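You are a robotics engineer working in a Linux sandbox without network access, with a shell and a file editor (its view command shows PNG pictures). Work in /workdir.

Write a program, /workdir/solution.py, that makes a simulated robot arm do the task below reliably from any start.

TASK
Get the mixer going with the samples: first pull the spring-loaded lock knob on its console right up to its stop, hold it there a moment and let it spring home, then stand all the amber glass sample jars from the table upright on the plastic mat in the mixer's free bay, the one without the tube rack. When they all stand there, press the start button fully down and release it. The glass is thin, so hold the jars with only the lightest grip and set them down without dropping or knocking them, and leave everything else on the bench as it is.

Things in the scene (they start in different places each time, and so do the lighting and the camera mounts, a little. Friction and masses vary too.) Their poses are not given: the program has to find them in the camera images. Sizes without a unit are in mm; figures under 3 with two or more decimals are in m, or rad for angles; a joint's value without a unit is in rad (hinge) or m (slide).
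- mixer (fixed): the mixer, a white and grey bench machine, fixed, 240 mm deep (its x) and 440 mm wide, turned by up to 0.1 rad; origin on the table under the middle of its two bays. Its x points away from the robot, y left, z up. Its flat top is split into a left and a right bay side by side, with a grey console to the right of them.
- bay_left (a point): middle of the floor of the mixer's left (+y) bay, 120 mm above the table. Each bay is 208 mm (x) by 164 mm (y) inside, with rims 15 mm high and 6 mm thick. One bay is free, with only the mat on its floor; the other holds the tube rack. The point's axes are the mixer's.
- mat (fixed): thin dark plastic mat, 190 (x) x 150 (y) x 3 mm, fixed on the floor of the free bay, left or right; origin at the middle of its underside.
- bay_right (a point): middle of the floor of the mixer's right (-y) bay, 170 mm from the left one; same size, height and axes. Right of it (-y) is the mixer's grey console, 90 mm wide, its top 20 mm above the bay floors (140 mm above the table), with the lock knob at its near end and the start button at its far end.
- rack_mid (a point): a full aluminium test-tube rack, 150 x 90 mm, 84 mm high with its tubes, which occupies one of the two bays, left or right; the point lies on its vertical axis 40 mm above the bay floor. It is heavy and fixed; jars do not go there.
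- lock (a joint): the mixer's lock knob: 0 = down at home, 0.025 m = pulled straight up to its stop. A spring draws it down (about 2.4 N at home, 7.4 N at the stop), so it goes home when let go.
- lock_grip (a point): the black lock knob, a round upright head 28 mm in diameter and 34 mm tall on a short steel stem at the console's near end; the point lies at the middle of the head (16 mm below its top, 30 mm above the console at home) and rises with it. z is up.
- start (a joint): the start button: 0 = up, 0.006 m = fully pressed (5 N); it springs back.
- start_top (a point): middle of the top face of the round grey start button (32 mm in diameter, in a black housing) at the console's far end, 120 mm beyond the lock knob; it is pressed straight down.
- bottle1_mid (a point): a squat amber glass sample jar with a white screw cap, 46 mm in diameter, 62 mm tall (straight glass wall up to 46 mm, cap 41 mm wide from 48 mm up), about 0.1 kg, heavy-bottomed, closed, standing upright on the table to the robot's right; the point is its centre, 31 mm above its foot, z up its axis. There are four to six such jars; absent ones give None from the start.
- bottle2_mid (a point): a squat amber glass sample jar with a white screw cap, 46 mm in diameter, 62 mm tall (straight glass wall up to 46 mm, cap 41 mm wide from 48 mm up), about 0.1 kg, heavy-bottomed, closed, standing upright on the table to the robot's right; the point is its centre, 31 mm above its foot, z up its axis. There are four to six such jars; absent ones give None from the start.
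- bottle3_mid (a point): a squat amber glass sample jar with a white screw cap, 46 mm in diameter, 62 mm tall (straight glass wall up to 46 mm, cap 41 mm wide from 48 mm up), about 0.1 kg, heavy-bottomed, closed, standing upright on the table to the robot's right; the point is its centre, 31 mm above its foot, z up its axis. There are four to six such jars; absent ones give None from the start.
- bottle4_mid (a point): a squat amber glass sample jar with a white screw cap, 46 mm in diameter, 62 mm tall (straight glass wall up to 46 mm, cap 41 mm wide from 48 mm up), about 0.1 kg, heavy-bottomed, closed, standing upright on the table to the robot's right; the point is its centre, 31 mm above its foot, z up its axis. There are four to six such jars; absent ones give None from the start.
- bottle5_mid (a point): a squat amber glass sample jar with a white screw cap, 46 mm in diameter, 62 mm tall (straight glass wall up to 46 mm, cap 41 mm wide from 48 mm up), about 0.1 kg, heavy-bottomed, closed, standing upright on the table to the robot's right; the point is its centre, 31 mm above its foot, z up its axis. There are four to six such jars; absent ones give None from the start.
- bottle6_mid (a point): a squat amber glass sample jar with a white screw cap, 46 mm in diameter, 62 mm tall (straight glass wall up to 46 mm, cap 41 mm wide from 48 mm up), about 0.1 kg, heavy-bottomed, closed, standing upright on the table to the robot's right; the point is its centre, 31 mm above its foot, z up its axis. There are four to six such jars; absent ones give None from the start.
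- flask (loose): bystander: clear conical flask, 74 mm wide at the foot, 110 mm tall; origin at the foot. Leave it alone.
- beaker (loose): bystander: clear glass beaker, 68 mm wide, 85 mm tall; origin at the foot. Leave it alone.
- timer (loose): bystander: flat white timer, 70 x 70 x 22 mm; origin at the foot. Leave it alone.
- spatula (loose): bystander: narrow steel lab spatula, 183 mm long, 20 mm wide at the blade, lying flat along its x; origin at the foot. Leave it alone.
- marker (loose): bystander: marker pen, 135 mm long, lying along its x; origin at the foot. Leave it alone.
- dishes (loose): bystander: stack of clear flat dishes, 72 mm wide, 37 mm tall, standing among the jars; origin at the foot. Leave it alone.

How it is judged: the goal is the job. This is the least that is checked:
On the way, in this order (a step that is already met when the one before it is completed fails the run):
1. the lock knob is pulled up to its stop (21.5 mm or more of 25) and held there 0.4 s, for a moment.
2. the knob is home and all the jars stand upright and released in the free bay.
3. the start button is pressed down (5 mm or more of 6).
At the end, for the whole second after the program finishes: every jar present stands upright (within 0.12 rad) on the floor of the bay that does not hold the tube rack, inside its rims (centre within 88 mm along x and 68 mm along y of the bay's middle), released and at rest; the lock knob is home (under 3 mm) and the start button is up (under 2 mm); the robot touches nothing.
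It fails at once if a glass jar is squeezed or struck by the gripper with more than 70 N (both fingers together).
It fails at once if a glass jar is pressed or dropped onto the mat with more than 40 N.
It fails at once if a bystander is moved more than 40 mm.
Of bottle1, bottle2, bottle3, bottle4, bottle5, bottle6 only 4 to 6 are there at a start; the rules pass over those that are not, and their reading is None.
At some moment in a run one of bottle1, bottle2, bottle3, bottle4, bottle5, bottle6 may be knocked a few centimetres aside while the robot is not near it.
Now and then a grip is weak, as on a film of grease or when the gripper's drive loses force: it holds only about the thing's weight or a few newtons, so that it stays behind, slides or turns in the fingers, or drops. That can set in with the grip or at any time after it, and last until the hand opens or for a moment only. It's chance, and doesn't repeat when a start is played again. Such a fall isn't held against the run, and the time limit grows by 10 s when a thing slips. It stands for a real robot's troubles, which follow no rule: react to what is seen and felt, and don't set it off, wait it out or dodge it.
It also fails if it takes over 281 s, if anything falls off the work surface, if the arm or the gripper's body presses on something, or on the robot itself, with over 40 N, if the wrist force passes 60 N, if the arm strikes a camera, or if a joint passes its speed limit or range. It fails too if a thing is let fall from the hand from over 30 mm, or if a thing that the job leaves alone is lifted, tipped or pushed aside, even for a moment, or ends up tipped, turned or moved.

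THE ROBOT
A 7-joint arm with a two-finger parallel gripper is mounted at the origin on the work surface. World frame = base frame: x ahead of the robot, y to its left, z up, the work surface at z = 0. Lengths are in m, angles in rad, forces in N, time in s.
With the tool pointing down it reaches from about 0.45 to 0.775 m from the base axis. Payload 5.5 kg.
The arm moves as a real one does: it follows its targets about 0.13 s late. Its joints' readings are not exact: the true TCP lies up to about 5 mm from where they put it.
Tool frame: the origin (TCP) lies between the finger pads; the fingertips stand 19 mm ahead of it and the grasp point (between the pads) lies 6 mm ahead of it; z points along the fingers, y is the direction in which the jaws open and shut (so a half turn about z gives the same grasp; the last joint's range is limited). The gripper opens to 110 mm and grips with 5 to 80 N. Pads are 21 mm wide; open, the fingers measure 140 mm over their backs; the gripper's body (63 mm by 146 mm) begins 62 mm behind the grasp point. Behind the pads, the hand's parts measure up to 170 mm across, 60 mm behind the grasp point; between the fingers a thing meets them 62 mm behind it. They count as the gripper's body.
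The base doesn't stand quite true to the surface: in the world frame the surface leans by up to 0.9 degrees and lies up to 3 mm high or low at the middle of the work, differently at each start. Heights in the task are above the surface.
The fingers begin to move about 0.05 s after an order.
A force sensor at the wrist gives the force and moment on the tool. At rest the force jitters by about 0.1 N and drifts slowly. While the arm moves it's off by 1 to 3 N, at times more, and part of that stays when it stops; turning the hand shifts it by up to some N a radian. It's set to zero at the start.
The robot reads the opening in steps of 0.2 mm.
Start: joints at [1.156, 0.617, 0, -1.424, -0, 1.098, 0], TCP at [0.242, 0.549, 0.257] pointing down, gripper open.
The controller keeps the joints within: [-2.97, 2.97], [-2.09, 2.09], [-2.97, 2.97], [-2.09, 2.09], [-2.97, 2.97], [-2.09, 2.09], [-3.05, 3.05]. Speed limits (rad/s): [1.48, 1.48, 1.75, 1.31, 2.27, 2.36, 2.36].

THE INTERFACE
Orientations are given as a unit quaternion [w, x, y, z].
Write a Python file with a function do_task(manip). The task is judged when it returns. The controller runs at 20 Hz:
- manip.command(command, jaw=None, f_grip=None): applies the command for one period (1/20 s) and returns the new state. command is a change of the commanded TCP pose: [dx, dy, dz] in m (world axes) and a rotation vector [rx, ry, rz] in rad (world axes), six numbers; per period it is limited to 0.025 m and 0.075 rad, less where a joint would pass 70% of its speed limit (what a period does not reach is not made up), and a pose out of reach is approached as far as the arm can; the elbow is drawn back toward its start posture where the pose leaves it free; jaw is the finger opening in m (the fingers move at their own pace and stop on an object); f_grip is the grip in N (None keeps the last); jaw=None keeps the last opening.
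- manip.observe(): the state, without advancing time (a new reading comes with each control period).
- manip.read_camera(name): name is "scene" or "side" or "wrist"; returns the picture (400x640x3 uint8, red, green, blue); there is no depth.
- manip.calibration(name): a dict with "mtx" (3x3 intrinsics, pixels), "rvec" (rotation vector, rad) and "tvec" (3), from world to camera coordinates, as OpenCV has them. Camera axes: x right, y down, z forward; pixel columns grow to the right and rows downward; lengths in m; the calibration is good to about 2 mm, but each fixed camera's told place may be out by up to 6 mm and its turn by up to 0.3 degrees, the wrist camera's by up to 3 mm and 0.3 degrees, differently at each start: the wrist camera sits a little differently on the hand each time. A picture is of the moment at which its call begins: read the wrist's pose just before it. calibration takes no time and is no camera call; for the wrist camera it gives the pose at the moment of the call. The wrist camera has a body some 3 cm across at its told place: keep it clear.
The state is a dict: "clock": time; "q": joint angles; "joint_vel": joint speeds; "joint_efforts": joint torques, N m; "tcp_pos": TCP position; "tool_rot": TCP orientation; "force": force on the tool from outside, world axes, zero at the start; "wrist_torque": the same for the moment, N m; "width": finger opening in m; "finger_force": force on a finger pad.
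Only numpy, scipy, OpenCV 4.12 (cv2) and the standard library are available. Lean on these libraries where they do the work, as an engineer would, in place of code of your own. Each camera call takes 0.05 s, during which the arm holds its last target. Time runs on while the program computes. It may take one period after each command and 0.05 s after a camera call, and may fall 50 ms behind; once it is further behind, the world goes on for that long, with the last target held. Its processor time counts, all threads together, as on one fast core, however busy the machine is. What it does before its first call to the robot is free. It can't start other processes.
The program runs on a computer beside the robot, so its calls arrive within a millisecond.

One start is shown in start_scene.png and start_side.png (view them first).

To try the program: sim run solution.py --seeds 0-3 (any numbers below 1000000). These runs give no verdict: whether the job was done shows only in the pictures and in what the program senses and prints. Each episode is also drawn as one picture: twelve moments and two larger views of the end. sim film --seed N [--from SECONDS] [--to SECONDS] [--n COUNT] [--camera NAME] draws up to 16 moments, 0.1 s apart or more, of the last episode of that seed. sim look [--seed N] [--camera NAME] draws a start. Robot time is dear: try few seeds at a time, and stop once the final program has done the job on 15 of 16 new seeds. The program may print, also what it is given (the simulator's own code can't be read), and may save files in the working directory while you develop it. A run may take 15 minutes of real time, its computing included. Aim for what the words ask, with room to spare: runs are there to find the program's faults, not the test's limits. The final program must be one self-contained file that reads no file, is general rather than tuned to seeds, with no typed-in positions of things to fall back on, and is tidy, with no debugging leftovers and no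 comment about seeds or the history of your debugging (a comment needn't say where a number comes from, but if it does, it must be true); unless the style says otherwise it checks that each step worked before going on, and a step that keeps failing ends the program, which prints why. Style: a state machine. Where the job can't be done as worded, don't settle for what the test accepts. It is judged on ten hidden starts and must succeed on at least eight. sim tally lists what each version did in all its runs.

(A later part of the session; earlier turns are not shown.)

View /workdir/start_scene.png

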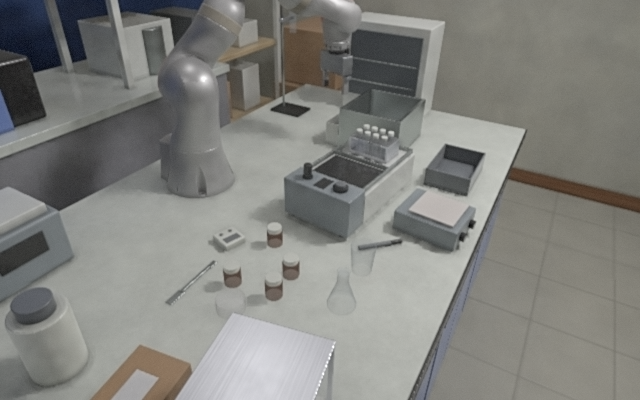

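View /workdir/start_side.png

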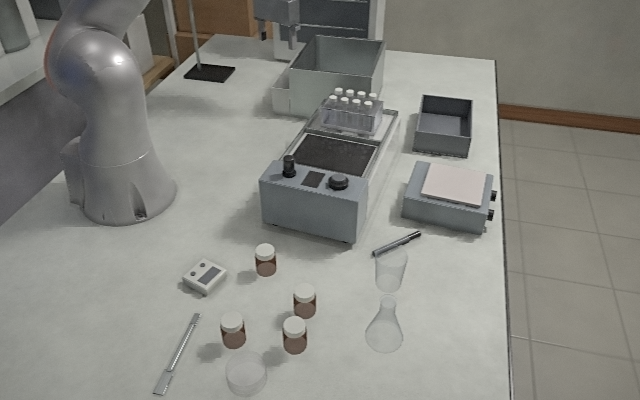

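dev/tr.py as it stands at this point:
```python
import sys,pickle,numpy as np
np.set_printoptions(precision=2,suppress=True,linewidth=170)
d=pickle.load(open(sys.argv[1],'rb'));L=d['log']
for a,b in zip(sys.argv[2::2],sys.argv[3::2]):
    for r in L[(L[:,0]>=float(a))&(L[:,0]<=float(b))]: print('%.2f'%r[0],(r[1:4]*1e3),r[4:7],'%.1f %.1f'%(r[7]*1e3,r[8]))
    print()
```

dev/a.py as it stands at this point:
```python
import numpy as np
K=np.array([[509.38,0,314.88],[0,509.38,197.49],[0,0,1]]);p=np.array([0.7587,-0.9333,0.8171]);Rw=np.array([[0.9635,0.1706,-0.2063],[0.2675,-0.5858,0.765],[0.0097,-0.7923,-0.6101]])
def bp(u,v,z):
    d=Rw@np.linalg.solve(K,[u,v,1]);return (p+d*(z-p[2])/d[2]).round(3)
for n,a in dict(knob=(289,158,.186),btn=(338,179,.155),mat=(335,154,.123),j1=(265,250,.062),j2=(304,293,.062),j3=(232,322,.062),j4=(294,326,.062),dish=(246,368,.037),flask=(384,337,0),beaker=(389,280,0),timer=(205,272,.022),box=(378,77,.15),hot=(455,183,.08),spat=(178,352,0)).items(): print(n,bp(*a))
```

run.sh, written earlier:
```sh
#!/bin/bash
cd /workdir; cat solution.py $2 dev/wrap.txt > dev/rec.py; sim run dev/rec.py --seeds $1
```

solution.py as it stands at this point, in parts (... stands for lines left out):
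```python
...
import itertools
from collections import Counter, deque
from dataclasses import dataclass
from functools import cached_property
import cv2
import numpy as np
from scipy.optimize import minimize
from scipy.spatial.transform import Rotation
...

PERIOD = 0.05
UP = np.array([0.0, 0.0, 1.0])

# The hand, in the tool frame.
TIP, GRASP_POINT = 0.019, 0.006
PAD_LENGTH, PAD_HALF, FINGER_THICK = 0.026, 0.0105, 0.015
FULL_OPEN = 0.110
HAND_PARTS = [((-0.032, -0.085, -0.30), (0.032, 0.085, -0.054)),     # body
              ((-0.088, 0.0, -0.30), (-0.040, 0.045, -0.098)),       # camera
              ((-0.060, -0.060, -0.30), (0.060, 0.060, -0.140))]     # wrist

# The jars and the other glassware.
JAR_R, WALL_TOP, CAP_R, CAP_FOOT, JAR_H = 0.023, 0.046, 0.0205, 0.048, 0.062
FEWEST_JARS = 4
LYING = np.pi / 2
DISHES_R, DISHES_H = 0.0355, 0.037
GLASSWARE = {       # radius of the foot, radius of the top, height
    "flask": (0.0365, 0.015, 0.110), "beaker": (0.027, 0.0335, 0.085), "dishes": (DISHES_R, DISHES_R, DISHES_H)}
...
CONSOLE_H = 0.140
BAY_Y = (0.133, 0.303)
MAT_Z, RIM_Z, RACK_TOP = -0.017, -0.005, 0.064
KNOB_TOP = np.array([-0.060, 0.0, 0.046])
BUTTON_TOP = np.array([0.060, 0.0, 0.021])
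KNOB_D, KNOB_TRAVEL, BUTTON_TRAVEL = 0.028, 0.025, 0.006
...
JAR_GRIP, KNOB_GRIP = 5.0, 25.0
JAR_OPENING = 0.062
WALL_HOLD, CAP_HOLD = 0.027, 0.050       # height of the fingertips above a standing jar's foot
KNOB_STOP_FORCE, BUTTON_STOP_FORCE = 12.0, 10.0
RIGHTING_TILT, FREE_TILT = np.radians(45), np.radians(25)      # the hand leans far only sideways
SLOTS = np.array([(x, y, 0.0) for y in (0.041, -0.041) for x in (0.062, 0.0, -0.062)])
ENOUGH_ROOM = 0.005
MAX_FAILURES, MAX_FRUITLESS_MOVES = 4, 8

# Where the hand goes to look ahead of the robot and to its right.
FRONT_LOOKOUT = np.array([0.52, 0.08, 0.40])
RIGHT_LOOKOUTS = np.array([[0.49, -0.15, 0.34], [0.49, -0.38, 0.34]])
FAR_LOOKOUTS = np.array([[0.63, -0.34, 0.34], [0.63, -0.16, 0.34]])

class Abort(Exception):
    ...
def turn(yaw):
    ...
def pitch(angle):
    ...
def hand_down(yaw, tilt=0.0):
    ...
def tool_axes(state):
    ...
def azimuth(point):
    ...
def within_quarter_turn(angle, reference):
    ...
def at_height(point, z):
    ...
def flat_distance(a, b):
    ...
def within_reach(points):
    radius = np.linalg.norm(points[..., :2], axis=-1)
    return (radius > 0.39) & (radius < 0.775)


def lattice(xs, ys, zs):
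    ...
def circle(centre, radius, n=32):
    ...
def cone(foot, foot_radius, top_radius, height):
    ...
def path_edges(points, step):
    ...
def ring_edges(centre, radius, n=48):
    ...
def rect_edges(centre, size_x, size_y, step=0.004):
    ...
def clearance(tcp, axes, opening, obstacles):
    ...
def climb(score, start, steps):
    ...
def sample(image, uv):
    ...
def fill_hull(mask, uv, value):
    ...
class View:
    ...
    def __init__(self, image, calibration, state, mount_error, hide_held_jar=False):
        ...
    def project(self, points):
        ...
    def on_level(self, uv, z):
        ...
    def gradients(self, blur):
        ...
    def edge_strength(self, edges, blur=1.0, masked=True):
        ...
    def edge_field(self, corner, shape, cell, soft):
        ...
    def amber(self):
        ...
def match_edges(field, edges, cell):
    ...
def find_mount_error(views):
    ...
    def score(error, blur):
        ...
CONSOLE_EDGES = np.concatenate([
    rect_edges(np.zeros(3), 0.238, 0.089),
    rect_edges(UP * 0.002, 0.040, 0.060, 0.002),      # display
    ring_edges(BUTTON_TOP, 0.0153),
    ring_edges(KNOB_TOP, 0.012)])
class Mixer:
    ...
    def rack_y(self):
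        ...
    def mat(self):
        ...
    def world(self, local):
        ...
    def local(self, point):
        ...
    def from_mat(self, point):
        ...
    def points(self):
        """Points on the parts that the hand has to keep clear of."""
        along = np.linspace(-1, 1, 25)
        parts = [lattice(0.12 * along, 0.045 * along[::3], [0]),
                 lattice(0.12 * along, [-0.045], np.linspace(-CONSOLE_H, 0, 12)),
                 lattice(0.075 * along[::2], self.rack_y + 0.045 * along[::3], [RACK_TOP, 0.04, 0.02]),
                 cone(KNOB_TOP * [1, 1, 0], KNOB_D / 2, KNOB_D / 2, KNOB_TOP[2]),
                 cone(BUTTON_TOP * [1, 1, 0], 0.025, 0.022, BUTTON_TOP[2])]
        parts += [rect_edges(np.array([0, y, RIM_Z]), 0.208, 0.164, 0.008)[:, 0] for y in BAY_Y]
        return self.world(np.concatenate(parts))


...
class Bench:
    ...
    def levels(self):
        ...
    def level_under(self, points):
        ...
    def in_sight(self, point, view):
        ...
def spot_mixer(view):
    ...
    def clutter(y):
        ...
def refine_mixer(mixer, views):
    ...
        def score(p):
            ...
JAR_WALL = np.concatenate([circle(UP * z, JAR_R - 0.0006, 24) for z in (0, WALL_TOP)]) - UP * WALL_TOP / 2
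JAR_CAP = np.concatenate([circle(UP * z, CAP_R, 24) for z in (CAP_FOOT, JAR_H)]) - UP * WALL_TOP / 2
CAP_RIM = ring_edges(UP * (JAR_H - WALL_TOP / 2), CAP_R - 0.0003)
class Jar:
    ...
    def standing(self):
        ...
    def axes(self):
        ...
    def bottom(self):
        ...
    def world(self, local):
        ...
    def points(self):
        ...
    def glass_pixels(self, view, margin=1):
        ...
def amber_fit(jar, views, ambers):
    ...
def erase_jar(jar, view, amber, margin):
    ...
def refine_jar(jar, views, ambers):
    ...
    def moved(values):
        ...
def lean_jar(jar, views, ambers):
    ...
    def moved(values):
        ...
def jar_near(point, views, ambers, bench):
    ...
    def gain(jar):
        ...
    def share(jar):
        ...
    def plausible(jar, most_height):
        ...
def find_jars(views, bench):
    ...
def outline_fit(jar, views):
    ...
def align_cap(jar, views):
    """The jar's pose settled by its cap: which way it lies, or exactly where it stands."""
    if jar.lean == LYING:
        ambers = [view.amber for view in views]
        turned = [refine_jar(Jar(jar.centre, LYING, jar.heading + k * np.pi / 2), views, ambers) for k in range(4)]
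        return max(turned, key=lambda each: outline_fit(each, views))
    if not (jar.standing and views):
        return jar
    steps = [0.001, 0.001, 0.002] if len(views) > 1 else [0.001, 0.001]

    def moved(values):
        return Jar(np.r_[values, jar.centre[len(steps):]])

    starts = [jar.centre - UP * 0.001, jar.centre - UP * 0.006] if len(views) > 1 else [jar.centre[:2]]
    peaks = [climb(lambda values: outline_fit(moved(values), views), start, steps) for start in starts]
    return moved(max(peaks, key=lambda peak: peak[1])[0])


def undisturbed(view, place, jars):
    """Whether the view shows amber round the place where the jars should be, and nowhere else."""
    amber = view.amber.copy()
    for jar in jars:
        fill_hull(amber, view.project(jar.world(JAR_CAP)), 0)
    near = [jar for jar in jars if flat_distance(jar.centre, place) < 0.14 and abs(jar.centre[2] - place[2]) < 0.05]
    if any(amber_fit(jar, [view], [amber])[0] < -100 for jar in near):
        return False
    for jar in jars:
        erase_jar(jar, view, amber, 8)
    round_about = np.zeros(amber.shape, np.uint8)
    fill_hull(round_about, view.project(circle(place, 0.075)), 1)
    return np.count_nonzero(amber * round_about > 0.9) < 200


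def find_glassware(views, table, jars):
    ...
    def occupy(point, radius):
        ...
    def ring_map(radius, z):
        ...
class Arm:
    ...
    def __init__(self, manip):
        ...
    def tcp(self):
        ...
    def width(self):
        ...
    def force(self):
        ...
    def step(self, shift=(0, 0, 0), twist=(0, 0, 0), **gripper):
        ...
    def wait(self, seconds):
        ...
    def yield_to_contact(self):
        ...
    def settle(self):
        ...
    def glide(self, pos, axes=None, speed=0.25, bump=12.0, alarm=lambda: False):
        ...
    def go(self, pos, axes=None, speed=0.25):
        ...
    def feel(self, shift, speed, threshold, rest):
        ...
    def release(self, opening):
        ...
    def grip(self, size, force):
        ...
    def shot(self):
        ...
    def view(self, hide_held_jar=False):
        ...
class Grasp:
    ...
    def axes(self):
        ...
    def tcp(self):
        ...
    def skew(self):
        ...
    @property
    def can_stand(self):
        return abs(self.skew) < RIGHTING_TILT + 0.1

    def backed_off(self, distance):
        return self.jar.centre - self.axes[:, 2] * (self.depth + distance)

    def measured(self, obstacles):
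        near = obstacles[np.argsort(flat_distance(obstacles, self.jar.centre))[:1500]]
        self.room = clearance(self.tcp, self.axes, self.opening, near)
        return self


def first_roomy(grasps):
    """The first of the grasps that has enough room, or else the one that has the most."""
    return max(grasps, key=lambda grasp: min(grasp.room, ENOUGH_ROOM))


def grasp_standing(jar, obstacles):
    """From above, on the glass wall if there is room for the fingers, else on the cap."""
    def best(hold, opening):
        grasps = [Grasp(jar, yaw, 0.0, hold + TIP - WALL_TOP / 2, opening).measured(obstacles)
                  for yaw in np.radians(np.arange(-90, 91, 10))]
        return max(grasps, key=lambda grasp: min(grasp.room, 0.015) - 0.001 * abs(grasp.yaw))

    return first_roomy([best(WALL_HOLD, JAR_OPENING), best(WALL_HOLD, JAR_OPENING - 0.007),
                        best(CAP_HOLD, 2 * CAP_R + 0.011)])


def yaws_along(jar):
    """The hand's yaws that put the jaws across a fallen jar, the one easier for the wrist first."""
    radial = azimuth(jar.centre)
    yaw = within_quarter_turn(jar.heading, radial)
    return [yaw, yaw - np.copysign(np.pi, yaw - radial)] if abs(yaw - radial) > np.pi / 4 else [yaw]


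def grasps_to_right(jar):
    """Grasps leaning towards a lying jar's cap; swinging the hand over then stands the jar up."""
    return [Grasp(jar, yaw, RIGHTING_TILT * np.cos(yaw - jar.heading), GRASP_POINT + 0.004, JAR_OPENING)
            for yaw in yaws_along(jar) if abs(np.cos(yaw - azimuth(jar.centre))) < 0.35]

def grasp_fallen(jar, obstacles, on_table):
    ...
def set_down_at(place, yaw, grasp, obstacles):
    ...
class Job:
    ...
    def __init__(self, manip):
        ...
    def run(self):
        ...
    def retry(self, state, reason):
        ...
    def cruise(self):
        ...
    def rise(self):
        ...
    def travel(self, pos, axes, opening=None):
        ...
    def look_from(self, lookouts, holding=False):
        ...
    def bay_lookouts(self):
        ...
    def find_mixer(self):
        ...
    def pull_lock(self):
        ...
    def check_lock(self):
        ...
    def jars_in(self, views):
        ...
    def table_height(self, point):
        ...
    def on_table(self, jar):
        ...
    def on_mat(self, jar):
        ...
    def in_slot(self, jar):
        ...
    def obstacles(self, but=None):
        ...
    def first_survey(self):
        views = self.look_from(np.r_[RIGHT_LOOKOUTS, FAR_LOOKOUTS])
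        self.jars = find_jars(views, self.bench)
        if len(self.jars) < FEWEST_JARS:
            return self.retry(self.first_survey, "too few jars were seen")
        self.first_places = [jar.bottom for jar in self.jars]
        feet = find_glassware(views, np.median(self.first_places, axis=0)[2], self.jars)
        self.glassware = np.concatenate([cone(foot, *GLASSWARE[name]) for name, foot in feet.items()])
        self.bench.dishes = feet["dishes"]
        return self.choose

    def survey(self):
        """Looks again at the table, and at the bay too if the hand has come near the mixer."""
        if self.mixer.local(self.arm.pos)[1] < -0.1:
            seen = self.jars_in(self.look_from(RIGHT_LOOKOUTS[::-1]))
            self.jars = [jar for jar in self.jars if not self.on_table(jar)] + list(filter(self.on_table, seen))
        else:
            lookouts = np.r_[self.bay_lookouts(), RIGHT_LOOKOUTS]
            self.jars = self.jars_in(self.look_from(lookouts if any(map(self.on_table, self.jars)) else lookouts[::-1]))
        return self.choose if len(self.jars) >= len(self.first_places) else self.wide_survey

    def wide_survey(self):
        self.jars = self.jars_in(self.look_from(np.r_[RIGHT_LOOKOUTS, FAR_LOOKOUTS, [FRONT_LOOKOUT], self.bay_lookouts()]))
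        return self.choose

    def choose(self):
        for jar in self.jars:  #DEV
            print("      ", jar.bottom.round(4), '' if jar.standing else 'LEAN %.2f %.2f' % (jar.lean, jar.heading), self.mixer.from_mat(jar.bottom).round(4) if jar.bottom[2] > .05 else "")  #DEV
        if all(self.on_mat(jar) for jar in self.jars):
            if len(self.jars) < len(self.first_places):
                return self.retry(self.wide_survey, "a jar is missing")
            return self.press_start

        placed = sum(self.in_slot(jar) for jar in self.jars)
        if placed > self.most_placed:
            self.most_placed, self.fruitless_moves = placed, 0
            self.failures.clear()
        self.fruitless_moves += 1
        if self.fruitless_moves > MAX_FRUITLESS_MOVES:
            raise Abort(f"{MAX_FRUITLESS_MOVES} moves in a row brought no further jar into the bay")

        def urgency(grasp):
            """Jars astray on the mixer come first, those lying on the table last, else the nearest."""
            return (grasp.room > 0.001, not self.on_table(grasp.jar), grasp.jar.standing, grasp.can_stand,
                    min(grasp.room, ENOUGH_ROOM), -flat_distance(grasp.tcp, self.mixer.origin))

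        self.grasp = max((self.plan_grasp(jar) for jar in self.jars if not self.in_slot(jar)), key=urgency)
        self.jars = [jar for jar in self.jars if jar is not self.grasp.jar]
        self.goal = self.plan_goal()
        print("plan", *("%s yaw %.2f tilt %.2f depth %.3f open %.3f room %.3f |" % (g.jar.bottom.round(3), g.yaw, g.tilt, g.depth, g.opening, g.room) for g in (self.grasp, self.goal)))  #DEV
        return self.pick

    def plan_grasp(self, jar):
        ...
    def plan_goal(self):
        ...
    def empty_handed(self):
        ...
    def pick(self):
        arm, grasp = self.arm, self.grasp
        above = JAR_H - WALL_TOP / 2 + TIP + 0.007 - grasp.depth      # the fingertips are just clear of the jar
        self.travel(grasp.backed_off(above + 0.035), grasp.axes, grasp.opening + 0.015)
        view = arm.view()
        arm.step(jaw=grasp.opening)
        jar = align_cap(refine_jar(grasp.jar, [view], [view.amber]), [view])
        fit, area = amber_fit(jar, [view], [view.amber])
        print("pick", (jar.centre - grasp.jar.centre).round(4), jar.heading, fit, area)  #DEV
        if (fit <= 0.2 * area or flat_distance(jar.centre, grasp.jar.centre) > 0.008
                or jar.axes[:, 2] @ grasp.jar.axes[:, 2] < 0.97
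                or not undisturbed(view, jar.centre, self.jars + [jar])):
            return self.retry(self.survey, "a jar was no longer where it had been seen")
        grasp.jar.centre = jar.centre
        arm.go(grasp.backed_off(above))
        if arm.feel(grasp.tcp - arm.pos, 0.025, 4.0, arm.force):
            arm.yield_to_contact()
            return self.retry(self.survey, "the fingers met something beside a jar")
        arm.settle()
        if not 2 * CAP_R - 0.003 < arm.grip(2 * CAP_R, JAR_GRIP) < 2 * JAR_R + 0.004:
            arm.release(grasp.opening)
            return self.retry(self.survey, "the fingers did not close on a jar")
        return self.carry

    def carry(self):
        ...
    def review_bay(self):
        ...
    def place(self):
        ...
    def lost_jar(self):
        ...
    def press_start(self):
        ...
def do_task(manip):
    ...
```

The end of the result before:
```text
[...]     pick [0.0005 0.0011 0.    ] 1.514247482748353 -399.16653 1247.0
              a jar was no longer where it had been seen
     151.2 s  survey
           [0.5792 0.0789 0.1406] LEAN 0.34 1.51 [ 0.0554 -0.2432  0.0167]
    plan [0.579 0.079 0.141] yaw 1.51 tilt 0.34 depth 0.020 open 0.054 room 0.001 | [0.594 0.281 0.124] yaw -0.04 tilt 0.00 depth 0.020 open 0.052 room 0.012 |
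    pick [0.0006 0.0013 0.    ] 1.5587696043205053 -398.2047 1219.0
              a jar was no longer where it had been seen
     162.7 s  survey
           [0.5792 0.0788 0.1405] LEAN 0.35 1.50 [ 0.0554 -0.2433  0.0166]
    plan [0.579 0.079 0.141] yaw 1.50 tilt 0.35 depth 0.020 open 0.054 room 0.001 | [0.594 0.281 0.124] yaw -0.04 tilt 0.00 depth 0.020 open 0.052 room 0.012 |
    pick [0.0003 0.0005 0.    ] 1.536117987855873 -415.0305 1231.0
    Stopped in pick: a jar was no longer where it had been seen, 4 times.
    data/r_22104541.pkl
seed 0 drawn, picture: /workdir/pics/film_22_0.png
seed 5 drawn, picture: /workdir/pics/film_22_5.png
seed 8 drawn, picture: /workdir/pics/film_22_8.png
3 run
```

```bash
cd /workdir; python3 dev/tr.py data/r_22104541.pkl 70.3 71.2 81.8 82.7; python3 - <<'E'
s=open('solution.py').read()
def rep(a,b,n=1):
    global s
    assert s.count(a)==n,(a,s.count(a))
    s=s.replace(a,b)
rep('''lattice(0.075 * along[::2], self.rack_y + 0.045 * along[::3], [RACK_TOP, 0.04, 0.02]),''','''lattice(0.075 * along[::2], self.rack_y + 0.045 * along[::3], [0.02, 0.04]),      # rack
                 lattice(0.060 * along[::2], self.rack_y + 0.035 * along[::3], [RACK_TOP]),       # its tubes''')
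rep("which way it lies, or exactly where it stands.","which way it lies, or exactly where it stands or leans.")
rep("    if not (jar.standing and views):\n","    if not views:\n")
rep("return Jar(np.r_[values, jar.centre[len(steps):]])","return Jar(np.r_[values, jar.centre[len(steps):]], jar.lean, jar.heading)")
rep('''def undisturbed(''','''def spot_again(jar, view):
    """The jar's centre from a close view, or None if it is no longer as it was."""
    aslant = jar.lean not in (0, LYING)      # such a jar may show the camera little but its cap
    seen = align_cap(jar if aslant else refine_jar(jar, [view], [view.amber]), [view])
    fit, area = amber_fit(seen, [view], [view.amber])
    print("pick", (seen.centre - jar.centre).round(4), fit, area, view.edge_strength(seen.world(CAP_RIM)))  #DEV
    there = view.edge_strength(seen.world(CAP_RIM)) > 0.35 if aslant else fit > 0.2 * area
    unmoved = flat_distance(seen.centre, jar.centre) < 0.008 and seen.axes[:, 2] @ jar.axes[:, 2] > 0.97
    return seen.centre if there and unmoved else None


def undisturbed(''')
rep("if flat_distance(jar.centre, place) < 0.14 and abs","if 0.01 < flat_distance(jar.centre, place) < 0.14 and abs")
i=s.index("        jar = align_cap(refine_jar(grasp.jar"); j=s.index("        arm.go(grasp.backed_off(above))")
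s=s[:i]+'''        centre = spot_again(grasp.jar, view)
        if centre is None or not undisturbed(view, centre, self.jars + [grasp.jar]):
            return self.retry(self.survey, "a jar was no longer where it had been seen")
        grasp.jar.centre = centre
'''+s[j:]
rep("MAX_FAILURES, MAX_FRUITLESS_MOVES = 4, 8","MAX_FAILURES, MAX_FRUITLESS_MOVES = 5, 8")
open('solution.py','w').write(s)
E
dev/run.sh 5 dev/drop.txt | grep -vE '^           \[[^L]*$|  (carry|place|choose|pick)$' | cut -c1-200
```

```text
70.31 [ 554.17 -354.42   41.33] [ 1.43 -0.44 -0.  ] 45.9 5.0
70.36 [ 554.16 -354.41   41.32] [ 1.48 -0.46 -0.08] 45.9 5.0
70.41 [ 554.17 -354.41   41.33] [ 1.44 -0.65 -0.07] 45.9 5.0
70.46 [ 554.17 -354.41   41.32] [ 1.6  -0.39 -0.09] 45.9 5.0
70.51 [ 554.17 -354.41   41.32] [ 1.43 -0.4  -0.12] 45.9 5.0
70.56 [ 554.17 -354.42   41.33] [ 1.47 -0.42 -0.05] 45.9 5.0
70.61 [ 554.17 -354.41   41.33] [ 1.33 -0.27  0.02] 45.9 5.0
70.66 [ 554.17 -354.41   41.33] [ 1.36 -0.44 -0.09] 45.9 5.0
70.71 [ 554.17 -354.41   41.34] [ 1.52 -0.32 -0.27] 45.9 5.0
70.76 [ 554.14 -354.38   41.5 ] [ 1.5  -0.33 -0.97] 45.9 5.0
70.81 [ 554.11 -354.36   42.17] [ 1.35 -0.33 -1.29] 45.9 5.0
70.86 [ 554.07 -354.35   43.71] [ 0.91 -0.33 -1.17] 45.4 4.9
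70.91 [ 554.07 -354.35   46.28] [ 1.42 -0.7  -1.82] 45.4 5.0
70.96 [ 554.05 -354.35   49.94] [ 1.53 -0.43 -1.4 ] 45.4 5.0
71.01 [ 554.07 -354.36   54.69] [ 1.52 -0.44 -1.32] 45.2 5.0
71.06 [ 554.08 -354.37   60.51] [ 1.09 -0.8   1.21] 43.4 4.3
71.11 [ 554.12 -354.4    67.36] [ 1.09 -0.14 -1.55] 40.7 5.0
71.16 [ 554.13 -354.42   75.12] [ 1.24 -0.06 -1.69] 40.5 5.0

81.82 [ 556.36 -355.     41.32] [ 1.51 -0.71  0.06] 45.4 5.0
81.87 [ 556.35 -355.     41.32] [ 1.3  -0.51 -0.04] 45.4 5.0
81.92 [ 556.35 -355.     41.32] [ 1.32 -0.63 -0.05] 45.4 5.0
81.97 [ 556.35 -354.99   41.31] [ 1.39 -0.51  0.02] 45.4 5.0
82.02 [ 556.35 -355.     41.31] [ 1.41 -0.41  0.03] 45.4 5.0
82.07 [ 556.35 -355.     41.31] [ 1.22 -0.6   0.08] 45.4 5.0
82.12 [ 556.35 -355.01   41.32] [ 1.52 -0.57 -0.08] 45.4 5.0
82.17 [ 556.35 -354.99   41.33] [ 1.53 -0.51 -0.26] 45.4 5.0
82.22 [ 556.32 -354.97   41.49] [ 1.31 -0.71 -0.93] 45.4 5.0
82.27 [ 556.29 -354.96   42.17] [ 1.24 -0.64 -1.52] 45.4 5.0
82.32 [ 556.25 -354.95   43.7 ] [ 1.59 -0.67 -1.8 ] 45.4 5.0
82.37 [ 556.24 -354.93   46.26] [ 1.54 -0.61 -1.62] 45.4 5.0
82.42 [ 556.24 -354.93   49.93] [ 1.33 -0.7  -1.78] 45.4 5.0
82.47 [ 556.24 -354.93   54.68] [ 0.81 -0.86 -1.41] 45.2 5.0
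82.52 [ 556.26 -354.95   60.5 ] [ 0.92 -0.75  1.19] 43.4 4.3
82.57 [ 556.31 -354.97   67.36] [ 0.8  -0.94 -1.63] 40.7 5.0
82.62 [ 556.33 -354.97   75.11] [ 0.78 -0.61 -1.69] 40.5 5.0
82.67 [ 556.35 -354.99   83.75] [ 1.22 -0.84 -0.66] 17.8 0.0

seed 5: ran (146.68 s, 3.33 s of it while the program computed)
  peaks (forces smoothed over 0.04 s; joint_speed as a share of its limit): {'wrist_N': 18.0, 'joint_speed': 0.69}
  printed:
       0.0 s  find_mixer
    Mixer(origin=array([0.52142364, 0.02137786, 0.14061446]), yaw=np.float64(-0.03906579548637567), free_y=0.303) 0.6557526847395504 [ 0.00026883  0.0009061  -0.00183795]
       6.1 s  first_survey
    beaker 1.4011041 [ 0.723 -0.12  -0.004]
    dishes 1.2487967 [ 0.443 -0.158 -0.004]
    flask 1.0582702 [ 0.707 -0.291 -0.004]
    plan [ 0.554 -0.163 -0.002] yaw 0.00 tilt 0.00 depth 0.023 open 0.062 room 0.051 | [0.597 0.363 0.124] yaw -0.04 tilt 0.00 depth 0.023 open 0.060 room 0.015 |
    pick [ 0.0005 -0.0001  0.    ] 1101.186 1234.0 0.5020963849446837
      18.8 s  lost_jar
              a jar slipped from the fingers
      19.2 s  survey
    plan [ 0.552 -0.164 -0.003] yaw 0.00 tilt 0.00 depth 0.023 open 0.062 room 0.053 | [0.597 0.363 0.124] yaw -0.04 tilt 0.00 depth 0.023 open 0.060 room 0.015 |
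    pick [0.     0.0002 0.    ] 1126.7947 1274.0 0.5136873362128299
    place True [0.     0.     0.0031] [-1.6 -0.6  7.2] 0.04545
      38.6 s  survey
    plan [ 0.429 -0.248 -0.004] yaw 0.52 tilt 0.00 depth 0.023 open 0.062 room 0.018 | [0.535 0.365 0.124] yaw -0.04 tilt 0.00 depth 0.023 open 0.060 room 0.015 |
    pick [ 0.0009 -0.0004  0.    ] 1172.8899 1245.0 0.610235090783496
    place True [0.0001 0.0001 0.0035] [-1.4 -0.6  8.4] 0.04545
      61.7 s  survey
    plan [0.614 0.325 0.128] yaw 0.00 tilt 0.00 depth 0.023 open 0.062 room 0.022 | [0.597 0.363 0.124] yaw -0.04 tilt 0.00 depth 0.023 open 0.060 room 0.015 |
    pick [0.0003 0.0008 0.    ] 1188.0315 1274.0 0.8084012032849862
    place True [-0.      0.0001  0.0043] [-0.6 -0.6  4.7] 0.045675
      81.3 s  survey
    plan [ 0.553 -0.352 -0.004] yaw 0.00 tilt 0.00 depth 0.023 open 0.062 room 0.039 | [0.473 0.368 0.124] yaw -0.04 tilt 0.00 depth 0.023 open 0.060 room 0.015 |
    pick [ 0.0011 -0.0025  0.    ] 1077.0178 1256.0 0.423247101994166
    place True [0.     0.0001 0.0038] [-1.8 -1.3 10.4] 0.045899999999999996
     104.6 s  survey
    plan [ 0.492 -0.444 -0.005] yaw 0.00 tilt 0.00 depth 0.023 open 0.062 room 0.156 | [0.594 0.281 0.124] yaw -0.04 tilt 0.00 depth 0.023 open 0.060 room 0.013 |
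    pick [ 0.0006 -0.0013  0.    ] 1150.7872 1251.0 0.42730814206194695
    place True [0.     0.0001 0.0032] [-1.5 -0.3  8.7] 0.045899999999999996
     127.8 s  survey
     136.5 s  press_start
    button 0.0004428355350974411 [-5.   0.2 17.2] 0.006081869136443235
    Done.
    data/r_22132375.pkl
seed 5 drawn, picture: /workdir/pics/film_23_5.png
1 run
```

```bash
cd /workdir; sed -i 's/y=self.todo.pop(0);/y=self.todo[0];/; s/done.append(1); print/done.append(1); self.todo.pop(0); print/' dev/drop.txt; dev/run.sh 8 dev/drop.txt | grep -vE '^           \[[^L]*$|  (carry|place|choose|pick)$' | cut -c1-200
```

```bash
cd /workdir; sed -n '330,620p' solution.py
```

```text
seed 8: ran (134.32 s, 3.57 s of it while the program computed)
  peaks (forces smoothed over 0.04 s; joint_speed as a share of its limit): {'wrist_N': 19.5, 'joint_speed': 0.69}
  printed:
       0.0 s  find_mixer
    Mixer(origin=array([0.52471029, 0.03213614, 0.1399679 ]), yaw=np.float64(0.06416097558671079), free_y=0.303) 0.6641321781681867 [-0.00241129 -0.00091224  0.00050866]
       6.1 s  first_survey
    dishes 1.4275234 [ 0.545 -0.262 -0.001]
    beaker 1.3510101 [ 0.711 -0.109 -0.001]
    flask 1.0368209 [ 0.713 -0.283 -0.001]
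    plan [ 0.556 -0.165 -0.003] yaw -0.17 tilt 0.00 depth 0.023 open 0.062 room 0.015 | [0.565 0.379 0.123] yaw 0.06 tilt 0.00 depth 0.023 open 0.060 room 0.015 |
    pick [0.0002 0.0005 0.    ] 1235.9222 1314.0 0.39965290071257487
    DROP 21.875 [0.03484801 0.00056023 0.1498977 ]
      22.3 s  lost_jar
              a jar slipped from the fingers
      22.7 s  survey
    plan [0.561 0.076 0.139] yaw -1.05 tilt 0.00 depth 0.023 open 0.062 room 0.017 | [0.565 0.379 0.123] yaw 0.06 tilt 0.00 depth 0.023 open 0.060 room 0.015 |
    pick [0.     0.0009 0.    ] 1252.8391 1350.0 0.6878326389210848
    place True [ 0.      0.0001 -0.0008] [ 0.2 -0.3  3.2] 0.045899999999999996
      43.3 s  survey
    plan [ 0.43  -0.193 -0.002] yaw 0.00 tilt 0.00 depth 0.023 open 0.062 room 0.058 | [0.503 0.375 0.123] yaw 0.06 tilt 0.00 depth 0.023 open 0.060 room 0.015 |
    pick [0.0002 0.0002 0.    ] 1218.2551 1317.0 0.39728514908470497
    place True [ 0.0001  0.0001 -0.0031] [-1.2 -0.4  8.7] 0.045899999999999996
      67.5 s  survey
    plan [ 0.433 -0.345 -0.001] yaw 0.00 tilt 0.00 depth 0.023 open 0.062 room 0.040 | [0.441 0.371 0.123] yaw 0.06 tilt 0.00 depth 0.023 open 0.060 room 0.015 |
    pick [0.0014 0.0005 0.    ] 1171.4193 1292.0 0.4648349607360494
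    place True [ 0.      0.0001 -0.0019] [-1.1  0.2  8.1] 0.04545
      91.4 s  survey
    plan [ 0.5   -0.429 -0.   ] yaw 0.00 tilt 0.00 depth 0.023 open 0.062 room 0.080 | [0.57  0.298 0.123] yaw 0.06 tilt 0.00 depth 0.023 open 0.060 room 0.013 |
    pick [0.0016 0.0008 0.    ] 1186.4045 1295.0 0.4530433927193054
    place True [ 0.0001  0.0001 -0.0019] [-1.1 -0.1  7.6] 0.045675
     115.3 s  survey
     124.1 s  press_start
    button 0.0004349268314510768 [-6.1 -0.6 18.1] 0.006189032523176319
    Done.
    data/r_22171099.pkl
seed 8 drawn, picture: /workdir/pics/film_24_8.png
1 run
```

```text
        return (np.all((uv > -20) & (uv < np.add(view.clear.shape[::-1], 20)))
                and np.all(self.level_under(ray) <= np.maximum(ray[:, 2], self.levels()[1])))


def spot_mixer(view):
    """The mixer's rough pose and its free bay, from a picture of its whole top."""
    cell, corner = 0.002, at_height(view.tcp - [0.30, 0.45, 0], CONSOLE_H)
    field = view.edge_field(corner, (300, 450), cell, 6.0)
    outline = np.concatenate([rect_edges(np.zeros(3), 0.24, 0.09, cell), rect_edges(np.zeros(3), 0.04, 0.06, cell),
                              ring_edges(BUTTON_TOP, 0.024, 64)]
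                             + [rect_edges(np.array([0, y, 0]), 0.214, 0.17) for y in BAY_Y])
    peaks = [(cv2.minMaxLoc(match_edges(field, outline @ turn(yaw).T, cell)), yaw)
             for yaw in np.linspace(-0.12, 0.12, 13)]
    (_, _, _, where), yaw = max(peaks, key=lambda peak: peak[0][1])
    mixer = Mixer(corner + np.r_[where, 0] * cell, yaw)

    def clutter(y):
        patch = mixer.world(lattice(np.linspace(-0.06, 0.06, 60), y + np.linspace(-0.04, 0.04, 40), [MAT_Z]))
        return sum(np.abs(sample(g, view.project(patch))).mean() for g in view.gradients(1.5))

    mixer.free_y = min(BAY_Y, key=clutter)
    return mixer


def refine_mixer(mixer, views):
    """The mixer's pose fitted to the edges of its console, and the quality of that fit."""
    pose = np.r_[mixer.origin, mixer.yaw]
    for blur in (3.0, 2.0, 1.0):
        def score(p):
            return np.mean([v.edge_strength(p[:3] + CONSOLE_EDGES @ turn(p[3]).T, blur) for v in views])
        pose, quality = climb(score, pose, [0.001, 0.001, 0.003, 0.01])
    return Mixer(pose[:3], pose[3], mixer.free_y), quality


# ---------------------------------------------------------------- jars and glassware

JAR_WALL = np.concatenate([circle(UP * z, JAR_R - 0.0006, 24) for z in (0, WALL_TOP)]) - UP * WALL_TOP / 2
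JAR_CAP = np.concatenate([circle(UP * z, CAP_R, 24) for z in (CAP_FOOT, JAR_H)]) - UP * WALL_TOP / 2
CAP_RIM = ring_edges(UP * (JAR_H - WALL_TOP / 2), CAP_R - 0.0003)


@dataclass
class Jar:
    centre: np.ndarray          # middle of the glass wall
    lean: float = 0.0           # angle of its axis from the vertical
    heading: float = 0.0        # direction in which its cap leans

    @property
    def standing(self):
        return self.lean == 0

    @cached_property
    def axes(self):
        return turn(self.heading) @ pitch(self.lean)

    @property
    def bottom(self):
        return self.centre - UP * JAR_R

    def world(self, local):
        return self.centre + local @ self.axes.T

    def points(self):
        return self.world(cone(-UP * WALL_TOP / 2, JAR_R, JAR_R, JAR_H))

    def glass_pixels(self, view, margin=1):
        """A window of the picture, and the mask of the jar's visible glass in it."""
        wall = view.project(self.world(JAR_WALL))
        size = view.clear.shape[::-1]
        low, high = np.int32(np.clip([wall.min(axis=0) - margin, wall.max(axis=0) + margin + 1], 0, size))
        mask = np.zeros((high - low)[::-1], np.uint8)
        if mask.size:
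            cap_in_front = (view.eye - self.centre) @ self.axes[:, 2] > WALL_TOP / 2
            fill_hull(mask, wall - low, 1)
            if cap_in_front:
                fill_hull(mask, view.project(self.world(JAR_CAP)) - low, 0)
        return np.s_[low[1]:high[1], low[0]:high[0]], mask


def amber_fit(jar, views, ambers):
    """Amber pixels less others where the jar's glass should show, and the number of those pixels."""
    gain = area = 0.0
    for view, amber in zip(views, ambers):
        window, mask = jar.glass_pixels(view)
        pixels = amber[window][mask > 0]
        gain += pixels.sum()
        area += np.count_nonzero(pixels)
    return gain, area


def erase_jar(jar, view, amber, margin):
    """Marks the jar's pixels, and a margin round its glass, as telling nothing about other jars."""
    fill_hull(amber, view.project(jar.world(JAR_CAP)), 0)
    window, mask = jar.glass_pixels(view, margin + 1)
    if mask.size:
        amber[window][cv2.dilate(mask, np.ones((2 * margin + 1,) * 2)) > 0] = 0


def refine_jar(jar, views, ambers):
    """The jar moved to where it fits the amber best; its height only if there are several views."""
    pose = np.r_[jar.centre, jar.heading]
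    free = np.array([True, True, len(views) > 1, not jar.standing])

    def moved(values):
        pose[free] = values
        return Jar(pose[:3].copy(), jar.lean, pose[3])

    for scale in (1.0, 0.4):
        steps = scale * np.array([0.005, 0.005, 0.004, 0.25])[free]
        jar = moved(climb(lambda values: amber_fit(moved(values), views, ambers)[0], pose[free], steps)[0])
    return jar


def lean_jar(jar, views, ambers):
    """The jar moved and tipped to whatever pose fits the amber best."""
    def moved(values):
        return Jar(values[:3], np.hypot(*values[3:]), np.arctan2(values[4], values[3]))

    values = np.r_[jar.centre, jar.lean * np.cos(jar.heading), jar.lean * np.sin(jar.heading)]
    for _ in range(2):
        values = climb(lambda v: amber_fit(moved(v), views, ambers)[0], values, [0.005, 0.005, 0.008, 0.3, 0.3])[0]
    return moved(values)


def jar_near(point, views, ambers, bench):
    """The standing, lying or leaning jar near point that fits the amber best, and its fit; (None, 0) if none does."""
    level = point[2] - JAR_R
    span = np.linspace(-0.027, 0.027, 7)
    centres = point + lattice(span, span, [0])
    centres = centres[np.isclose(bench.level_under(centres), level) & within_reach(centres)]
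    centres = centres[np.argsort(flat_distance(centres, point))]
    in_sight = [k for k, view in enumerate(views) if len(centres) and bench.in_sight(centres[0], view)]
    if not in_sight:
        return None, 0.0
    views, ambers = [views[k] for k in in_sight], [ambers[k] for k in in_sight]

    def gain(jar):
        return amber_fit(jar, views, ambers)[0]

    headings = np.linspace(0, 2 * np.pi, 8, endpoint=False)
    starts = (max((Jar(c) for c in centres), key=gain),
              max((Jar(c, LYING, h) for c in centres[:9] for h in headings), key=gain))

    def share(jar):
        fit, area = amber_fit(jar, views, ambers)
        return fit / (area + 1)

    def plausible(jar, most_height):
        return (-0.018 < jar.bottom[2] - level < most_height and bench.level_under(jar.centre) < level + 0.02
                and gain(jar) > 200 and share(jar) > 0.4)

    tried = [refine_jar(start, views, ambers) for start in starts if share(start) > -0.25]
    jar = max((each for each in tried if plausible(each, 0.018)), key=gain, default=None)
    # Among the rims, the console and the rack, a dropped jar can come to rest aslant.
    if tried and len(views) > 1 and level > bench.levels()[1] and (jar is None or share(jar) < 0.85):
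        aslant = lean_jar(max(tried, key=gain), views, ambers)
        if (plausible(aslant, 0.04) and 0.15 < aslant.lean < LYING + 0.3
                and (jar is None or gain(aslant) > 1.15 * gain(jar))):
            jar = aslant
    return jar, gain(jar) if jar else 0.0


def find_jars(views, bench):
    """All the jars in the views: each amber patch, largest first, is explained by jars if it can be."""
    ambers = [view.amber.copy() for view in views]
    patches = []
    for view, amber in zip(views, ambers):
        mask = cv2.morphologyEx(np.uint8(amber > 0.3), cv2.MORPH_OPEN, np.ones((3, 3)))
        count, labels, stats, _ = cv2.connectedComponentsWithStats(mask)
        cut_off = np.r_[labels[:, 0], labels[:, -1]]
        patches += [(view, amber, np.argwhere(labels == k)) for k in range(1, count)
                    if stats[k, cv2.CC_STAT_AREA] > 120 and k not in cut_off]
    jars = []
    # Twice through, since a jar that is partly behind another fits only once that one is known.
    for view, amber, patch in 2 * sorted(patches, key=lambda each: -len(each[2])):
        while len(left := patch[amber[tuple(patch.T)] > 0]) > 120:
            # A patch may be several jars, so the search starts from its thickest part.
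            solid = np.zeros(amber.shape, np.uint8)
            solid[tuple(left.T)] = 1
            pixel = cv2.minMaxLoc(cv2.distanceTransform(solid, cv2.DIST_L2, 3))[3]
            jar, _ = max((jar_near(view.on_level(pixel, level + JAR_R), views, ambers, bench)
                          for level in bench.levels()), key=lambda pair: pair[1])
            if jar is None or any(np.linalg.norm(jar.centre - other.centre) < 1.6 * JAR_R for other in jars):
                break
            jars.append(jar)
            for each_view, each_amber in zip(views, ambers):
                erase_jar(jar, each_view, each_amber, 3)
    return [align_cap(jar, [view for view in views if bench.in_sight(jar.centre, view)]) for jar in jars]


def outline_fit(jar, views):
    """How well a jar fits the views, by the cap's rim as well as by the amber."""
    fit, area = amber_fit(jar, views, [view.amber for view in views])
    return sum(view.edge_strength(jar.world(CAP_RIM)) for view in views) + 0.5 * fit / (area + 100)


def align_cap(jar, views):
    """The jar's pose settled by its cap: which way it lies, or exactly where it stands or leans."""
    if jar.lean == LYING:
        ambers = [view.amber for view in views]
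        turned = [refine_jar(Jar(jar.centre, LYING, jar.heading + k * np.pi / 2), views, ambers) for k in range(4)]
        return max(turned, key=lambda each: outline_fit(each, views))
    if not views:
        return jar
    steps = [0.001, 0.001, 0.002] if len(views) > 1 else [0.001, 0.001]

    def moved(values):
        return Jar(np.r_[values, jar.centre[len(steps):]], jar.lean, jar.heading)

    starts = [jar.centre - UP * 0.001, jar.centre - UP * 0.006] if len(views) > 1 else [jar.centre[:2]]
    peaks = [climb(lambda values: outline_fit(moved(values), views), start, steps) for start in starts]
    return moved(max(peaks, key=lambda peak: peak[1])[0])


def spot_again(jar, view):
    """The jar's centre from a close view, or None if it is no longer as it was."""
    aslant = jar.lean not in (0, LYING)      # such a jar may show the camera little but its cap
    seen = align_cap(jar if aslant else refine_jar(jar, [view], [view.amber]), [view])
    fit, area = amber_fit(seen, [view], [view.amber])
    print("pick", (seen.centre - jar.centre).round(4), fit, area, view.edge_strength(seen.world(CAP_RIM)))  #DEV
    there = view.edge_strength(seen.world(CAP_RIM)) > 0.35 if aslant else fit > 0.2 * area
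    unmoved = flat_distance(seen.centre, jar.centre) < 0.008 and seen.axes[:, 2] @ jar.axes[:, 2] > 0.97
    return seen.centre if there and unmoved else None


def undisturbed(view, place, jars):
    """Whether the view shows amber round the place where the jars should be, and nowhere else."""
    amber = view.amber.copy()
    for jar in jars:
        fill_hull(amber, view.project(jar.world(JAR_CAP)), 0)
    near = [jar for jar in jars if 0.01 < flat_distance(jar.centre, place) < 0.14 and abs(jar.centre[2] - place[2]) < 0.05]
    if any(amber_fit(jar, [view], [amber])[0] < -100 for jar in near):
        return False
    for jar in jars:
        erase_jar(jar, view, amber, 8)
    round_about = np.zeros(amber.shape, np.uint8)
    fill_hull(round_about, view.project(circle(place, 0.075)), 1)
    return np.count_nonzero(amber * round_about > 0.9) < 200


def find_glassware(views, table, jars):
    """The feet of the clear flask, beaker and dishes, whose feet and tops show as faint rings."""
    cell, shape, corner = 0.0015, (400, 400), at_height(views[0].tcp - [0.2, 0.47, 0], table)
    vacant = np.ones(shape[::-1], np.float32)

    def occupy(point, radius):
        cv2.circle(vacant, np.int32((point - corner)[:2] / cell).tolist(), int(radius / cell), 0, -1)

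    def ring_map(radius, z):
        ring = ring_edges(np.zeros(3), radius, 128)
        maps = [match_edges(view.edge_field(corner + UP * z, shape, cell, 2.0), ring, cell) for view in views]
        return np.sort(maps, axis=0)[-2:].mean(axis=0)

    for jar in jars:
        occupy(jar.centre, 2 * JAR_R)
    maps = {name: ring_map(foot_r, 0.0) + ring_map(top_r, height) for name, (foot_r, top_r, height) in GLASSWARE.items()}
    feet = {}
    while maps:
        name = max(maps, key=lambda each: (maps[each] * vacant).max())
        print(name, (maps[name] * vacant).max(), end=" ")  #DEV
        feet[name] = corner + np.r_[cv2.minMaxLoc(maps.pop(name) * vacant)[3], 0] * cell
        print(feet[name].round(3))  #DEV
        occupy(feet[name], 0.06)
    return feet


# ---------------------------------------------------------------- the arm

class Arm:
    """Smooth, force-guarded moves of the hand."""

    def __init__(self, manip):
        self.manip = manip
        self.state = manip.observe()
        self.pos, self.axes = self.tcp, tool_axes(self.state)      # the commanded pose
        self.mount_error = np.zeros(3)

    @property
    def tcp(self):
        return np.array(self.state["tcp_pos"])

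    @property
    def width(self):
        return self.state["width"]

    @property
    def force(self):
        return np.array(self.state["force"])

    def step(self, shift=(0, 0, 0), twist=(0, 0, 0), **gripper):
        self.state = self.manip.command(np.r_[shift, twist], **gripper)
```

```bash
cd /workdir; python3 - <<'E'
s=open('solution.py').read()
def rep(a,b,n=1):
    global s
    assert s.count(a)==n,(a,s.count(a))
    s=s.replace(a,b)
rep('''FULL_OPEN = 0.110
''','''FULL_OPEN = 0.110
WRIST_TO_TCP, WRIST_NEAREST = 0.265, 0.412      # the wrist cannot come nearer the base axis than this
''')
rep("(radius > 0.39)","(radius > 0.35)")
rep('''    def measured(self, obstacles):
        near = obstacles[np.argsort(flat_distance(obstacles, self.jar.centre))[:1500]]
        self.room = clearance(self.tcp, self.axes, self.opening, near)
''','''    def measured(self, obstacles):
        """Sets room, the margin to the obstacles and to the arm's inner reach."""
        near = obstacles[np.argsort(flat_distance(obstacles, self.jar.centre))[:1500]]
        reach = np.linalg.norm(self.backed_off(WRIST_TO_TCP)[:2]) - WRIST_NEAREST
        self.room = min(reach, clearance(self.tcp, self.axes, self.opening, near))
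''')
i=s.index("def first_roomy"); j=s.index("def yaws_along")
s=s[:i]+'''def first_roomy(grasps):
    """The first of the grasps that has enough room, or else the one that has the most."""
    tried = []
    for grasp in grasps:
        if grasp.room > ENOUGH_ROOM:
            return grasp
        tried.append(grasp)
    return max(tried, key=lambda grasp: grasp.room)


def grasp_standing(jar, obstacles):
    """From above on the glass wall; for want of room on the cap, or with the hand leaning aside."""
    def best(hold, opening, tilts):
        grasps = [Grasp(jar, yaw, tilt, hold + TIP - WALL_TOP / 2, opening).measured(obstacles)
                  for yaw in np.radians(np.arange(-90, 91, 10)) for tilt in tilts]
        return max(grasps, key=lambda grasp: min(grasp.room, 0.015) - 0.001 * abs(grasp.yaw))

    return first_roomy(best(*way) for way in [
        (WALL_HOLD, JAR_OPENING, [0.0]), (WALL_HOLD, JAR_OPENING - 0.007, [0.0]),
        (CAP_HOLD, 2 * CAP_R + 0.011, [0.0]), (WALL_HOLD, JAR_OPENING - 0.004, [0.26, -0.26])])


'''+s[j:]
rep('''    """The standing, lying or leaning jar near point that fits the amber best, and its fit; (None, 0) if none does."""''','''    """The standing, lying or leaning jar near point that fits the amber best (or None), and its fit."""''')
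rep('''    headings = np.linspace(0, 2 * np.pi, 8, endpoint=False)
    starts = (max((Jar(c) for c in centres), key=gain),
              max((Jar(c, LYING, h) for c in centres[:9] for h in headings), key=gain))

''','')
rep('''    tried = [refine_jar(''','''    headings = np.linspace(0, 2 * np.pi, 8, endpoint=False)
    starts = (max((Jar(c) for c in centres), key=gain),
              max((Jar(c, LYING, h) for c in centres[:9] for h in headings), key=gain))
    tried = [refine_jar(''')
rep('''    near = [jar for jar in jars if 0.01 < flat_distance(jar.centre, place) < 0.14 and abs(jar.centre[2] - place[2]) < 0.05]''','''    near = [jar for jar in jars
            if 0.01 < flat_distance(jar.centre, place) < 0.14 and abs(jar.centre[2] - place[2]) < 0.05]''')
i=s.index("    maps = {name: ring_map"); j=s.index("# ---------------------------------------------------------------- the arm")
s=s[:i]+'''    maps = {name: ring_map(foot_radius, 0.0) + ring_map(top_radius, height)
            for name, (foot_radius, top_radius, height) in GLASSWARE.items()}
    feet = {}
    while maps:
        name = max(maps, key=lambda each: (maps[each] * vacant).max())
        _, score, _, where = cv2.minMaxLoc(maps.pop(name) * vacant)
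        if score > 0.6:
            feet[name] = corner + np.r_[where, 0] * cell
            occupy(feet[name], 0.06)
    return feet


'''+s[j:]
rep('"""The feet of the clear flask, beaker and dishes, whose feet and tops show as faint rings."""','"""Where the clear flask, beaker and dishes stand; their feet and tops show as faint rings."""')
rep('''        self.glassware = np.concatenate(''','''        if len(feet) < len(GLASSWARE):
            return self.retry(self.first_survey, "some of the clear glassware was not seen")
        self.glassware = np.concatenate(''')
rep('''        self.jars = self.jars_in(self.look_from(np.r_[RIGHT_LOOKOUTS, FAR_LOOKOUTS, [FRONT_LOOKOUT], self.bay_lookouts()]))
''','''        lookouts = np.r_[RIGHT_LOOKOUTS, FAR_LOOKOUTS, [FRONT_LOOKOUT], self.bay_lookouts()]
        self.jars = self.jars_in(self.look_from(lookouts))
''')
rep('''            self.jars = self.jars_in(self.look_from(lookouts if any(map(self.on_table, self.jars)) else lookouts[::-1]))
''','''            more_to_fetch = any(map(self.on_table, self.jars))
            self.jars = self.jars_in(self.look_from(lookouts if more_to_fetch else lookouts[::-1]))
''')
rep('''            return self.press_start

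''','''            print(f"          all {len(self.jars)} jars stand on the mat")
            return self.press_start

''')
open('solution.py','w').write(s)
E
cat > dev/odd.txt <<'E'

exec(open('dev/drop.txt').read().replace('class TestJob','class DropJob').replace('[-.01]','[.004]'))
class TestJob(DropJob):
    stage=['wall','base']
    def plan_goal(self):
        if not self.stage or self.todo or not self.on_table(self.grasp.jar): return super().plan_goal()
        w=self.stage.pop(0); g=self.grasp; g.tilt=.26; print('STAGE',w)
        p=self.mixer.world([0.03,-.045-.028,-.14]) if w=='wall' else np.array([.39*np.cos(.33),-.39*np.sin(.33),g.jar.bottom[2]])
        return Grasp(Jar(p+UP*JAR_R),-np.pi/2+self.mixer.yaw if w=='wall' else -.33,.26,g.depth,.06)
E
dev/run.sh 8 dev/odd.txt | grep -vE '^           \[[^L]*$|  (carry|place|choose|pick)$' | cut -c1-200
```

```text
seed 8: ran (222.94 s, 4.89 s of it while the program computed)
  peaks (forces smoothed over 0.04 s; joint_speed as a share of its limit): {'wrist_N': 16.71, 'joint_speed': 0.66}
  printed:
       0.0 s  find_mixer
    Mixer(origin=array([0.52464957, 0.03214863, 0.13980109]), yaw=np.float64(0.0647323657554113), free_y=0.303) 0.6643225471885618 [-0.00242801 -0.00090915  0.00052023]
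       6.2 s  first_survey
    plan [ 0.556 -0.165 -0.003] yaw -0.17 tilt 0.00 depth 0.023 open 0.062 room 0.015 | [0.564 0.379 0.123] yaw 0.06 tilt 0.00 depth 0.023 open 0.060 room 0.015 |
    pick [0.0001 0.0004 0.    ] 1242.0371 1323.0 0.41038229281924005
      19.4 s  lost_jar
              a jar slipped from the fingers
      19.8 s  survey
    plan [ 0.555 -0.166 -0.003] yaw 0.35 tilt 0.00 depth 0.023 open 0.062 room 0.016 | [0.564 0.379 0.123] yaw 0.06 tilt 0.00 depth 0.023 open 0.060 room 0.015 |
    pick [0.0002 0.0004 0.    ] 1258.9619 1327.0 0.407463956044461
    DROP 33.425 [0.0353558  0.01210992 0.14989719]
      33.8 s  lost_jar
              a jar slipped from the fingers
      34.2 s  survey
           [0.5148 0.0912 0.1363] LEAN 0.35 1.63 [-0.006  -0.2434  0.0135]
    plan [0.515 0.091 0.136] yaw 1.63 tilt 0.35 depth 0.020 open 0.062 room 0.009 | [0.564 0.379 0.123] yaw 0.06 tilt 0.00 depth 0.020 open 0.060 room 0.012 |
    pick [0.0007 0.0008 0.    ] -564.0066 1342.0 0.7446293702611877
    place True [ 0.0001  0.0001 -0.0001] [ 0.6 -0.   3.8] 0.04545
      55.3 s  survey
    STAGE wall
    plan [ 0.431 -0.194 -0.002] yaw 0.00 tilt 0.26 depth 0.023 open 0.062 room 0.057 | [ 0.559 -0.039 -0.   ] yaw -1.51 tilt 0.26 depth 0.023 open 0.060 room 0.000 |
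    pick [-0.0015  0.0006  0.    ] 2639.592 2694.0 0.5328086579669938
    place True [ 0.0001  0.0001 -0.0031] [-0.1  0.9  6.7] 0.045899999999999996
      78.5 s  survey
    STAGE base
    plan [ 0.559 -0.043 -0.003] yaw -1.57 tilt 0.26 depth 0.023 open 0.058 room 0.016 | [ 0.369 -0.126 -0.003] yaw -0.33 tilt 0.26 depth 0.023 open 0.060 room 0.000 |
    pick [0.0007 0.0046 0.    ] 2657.8254 2712.0 0.5739389736042879
    place True [-0.     -0.      0.0013] [ 0.1 -0.8  5.5] 0.045675
     103.5 s  survey
    plan [ 0.37  -0.128 -0.002] yaw 0.00 tilt 0.26 depth 0.023 open 0.058 room 0.023 | [ 0.425 -0.262 -0.002] yaw 1.02 tilt 0.26 depth 0.023 open 0.056 room 0.035 |
    pick [-0.0014  0.0001  0.    ] 2628.31 2696.0 0.39129079845453485
     115.2 s  lost_jar
              a jar slipped from the fingers
     115.6 s  survey
    plan [ 0.392 -0.129 -0.002] yaw 0.00 tilt 0.26 depth 0.023 open 0.058 room 0.024 | [ 0.425 -0.262 -0.002] yaw 1.02 tilt 0.26 depth 0.023 open 0.056 room 0.035 |
    pick [-0.0014  0.0003  0.    ] 2652.582 2719.0 0.407116409679513
    place True [ 0.     -0.     -0.0005] [ 0.1 -0.1  2.2] 0.04545
     134.7 s  survey
    plan [ 0.426 -0.26  -0.001] yaw 0.00 tilt 0.00 depth 0.023 open 0.062 room 0.016 | [0.502 0.375 0.123] yaw 0.06 tilt 0.00 depth 0.023 open 0.060 room 0.015 |
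    pick [-0.0005  0.0006  0.    ] 1248.6578 1326.0 0.41270475822708513
    place True [ 0.      0.0001 -0.0026] [-0.9  0.3  5. ] 0.046125
     156.3 s  survey
    plan [ 0.433 -0.345 -0.001] yaw 0.00 tilt 0.00 depth 0.023 open 0.062 room 0.040 | [0.441 0.371 0.123] yaw 0.06 tilt 0.00 depth 0.023 open 0.060 room 0.015 |
    pick [0.0013 0.0004 0.    ] 1178.0144 1302.0 0.46442075227239066
    place True [ 0.      0.0001 -0.0019] [-1.2 -0.   8.4] 0.04545
     180.2 s  survey
    plan [ 0.5   -0.428 -0.   ] yaw 0.00 tilt 0.00 depth 0.023 open 0.062 room 0.079 | [0.57  0.298 0.123] yaw 0.06 tilt 0.00 depth 0.023 open 0.060 room 0.013 |
    pick [0.0009 0.0003 0.    ] 1202.0602 1306.0 0.45961105095604965
    place True [ 0.      0.0001 -0.0019] [-1.3 -0.2  7.9] 0.045675
     204.0 s  survey
              all 4 jars stand on the mat
     212.8 s  press_start
    button 0.0007198665068639809 [-5.  -0.5 15.9] 0.006259046720512307
    Done.
    data/r_22252263.pkl
seed 8 drawn, picture: /workdir/pics/film_25_8.png
1 run
```

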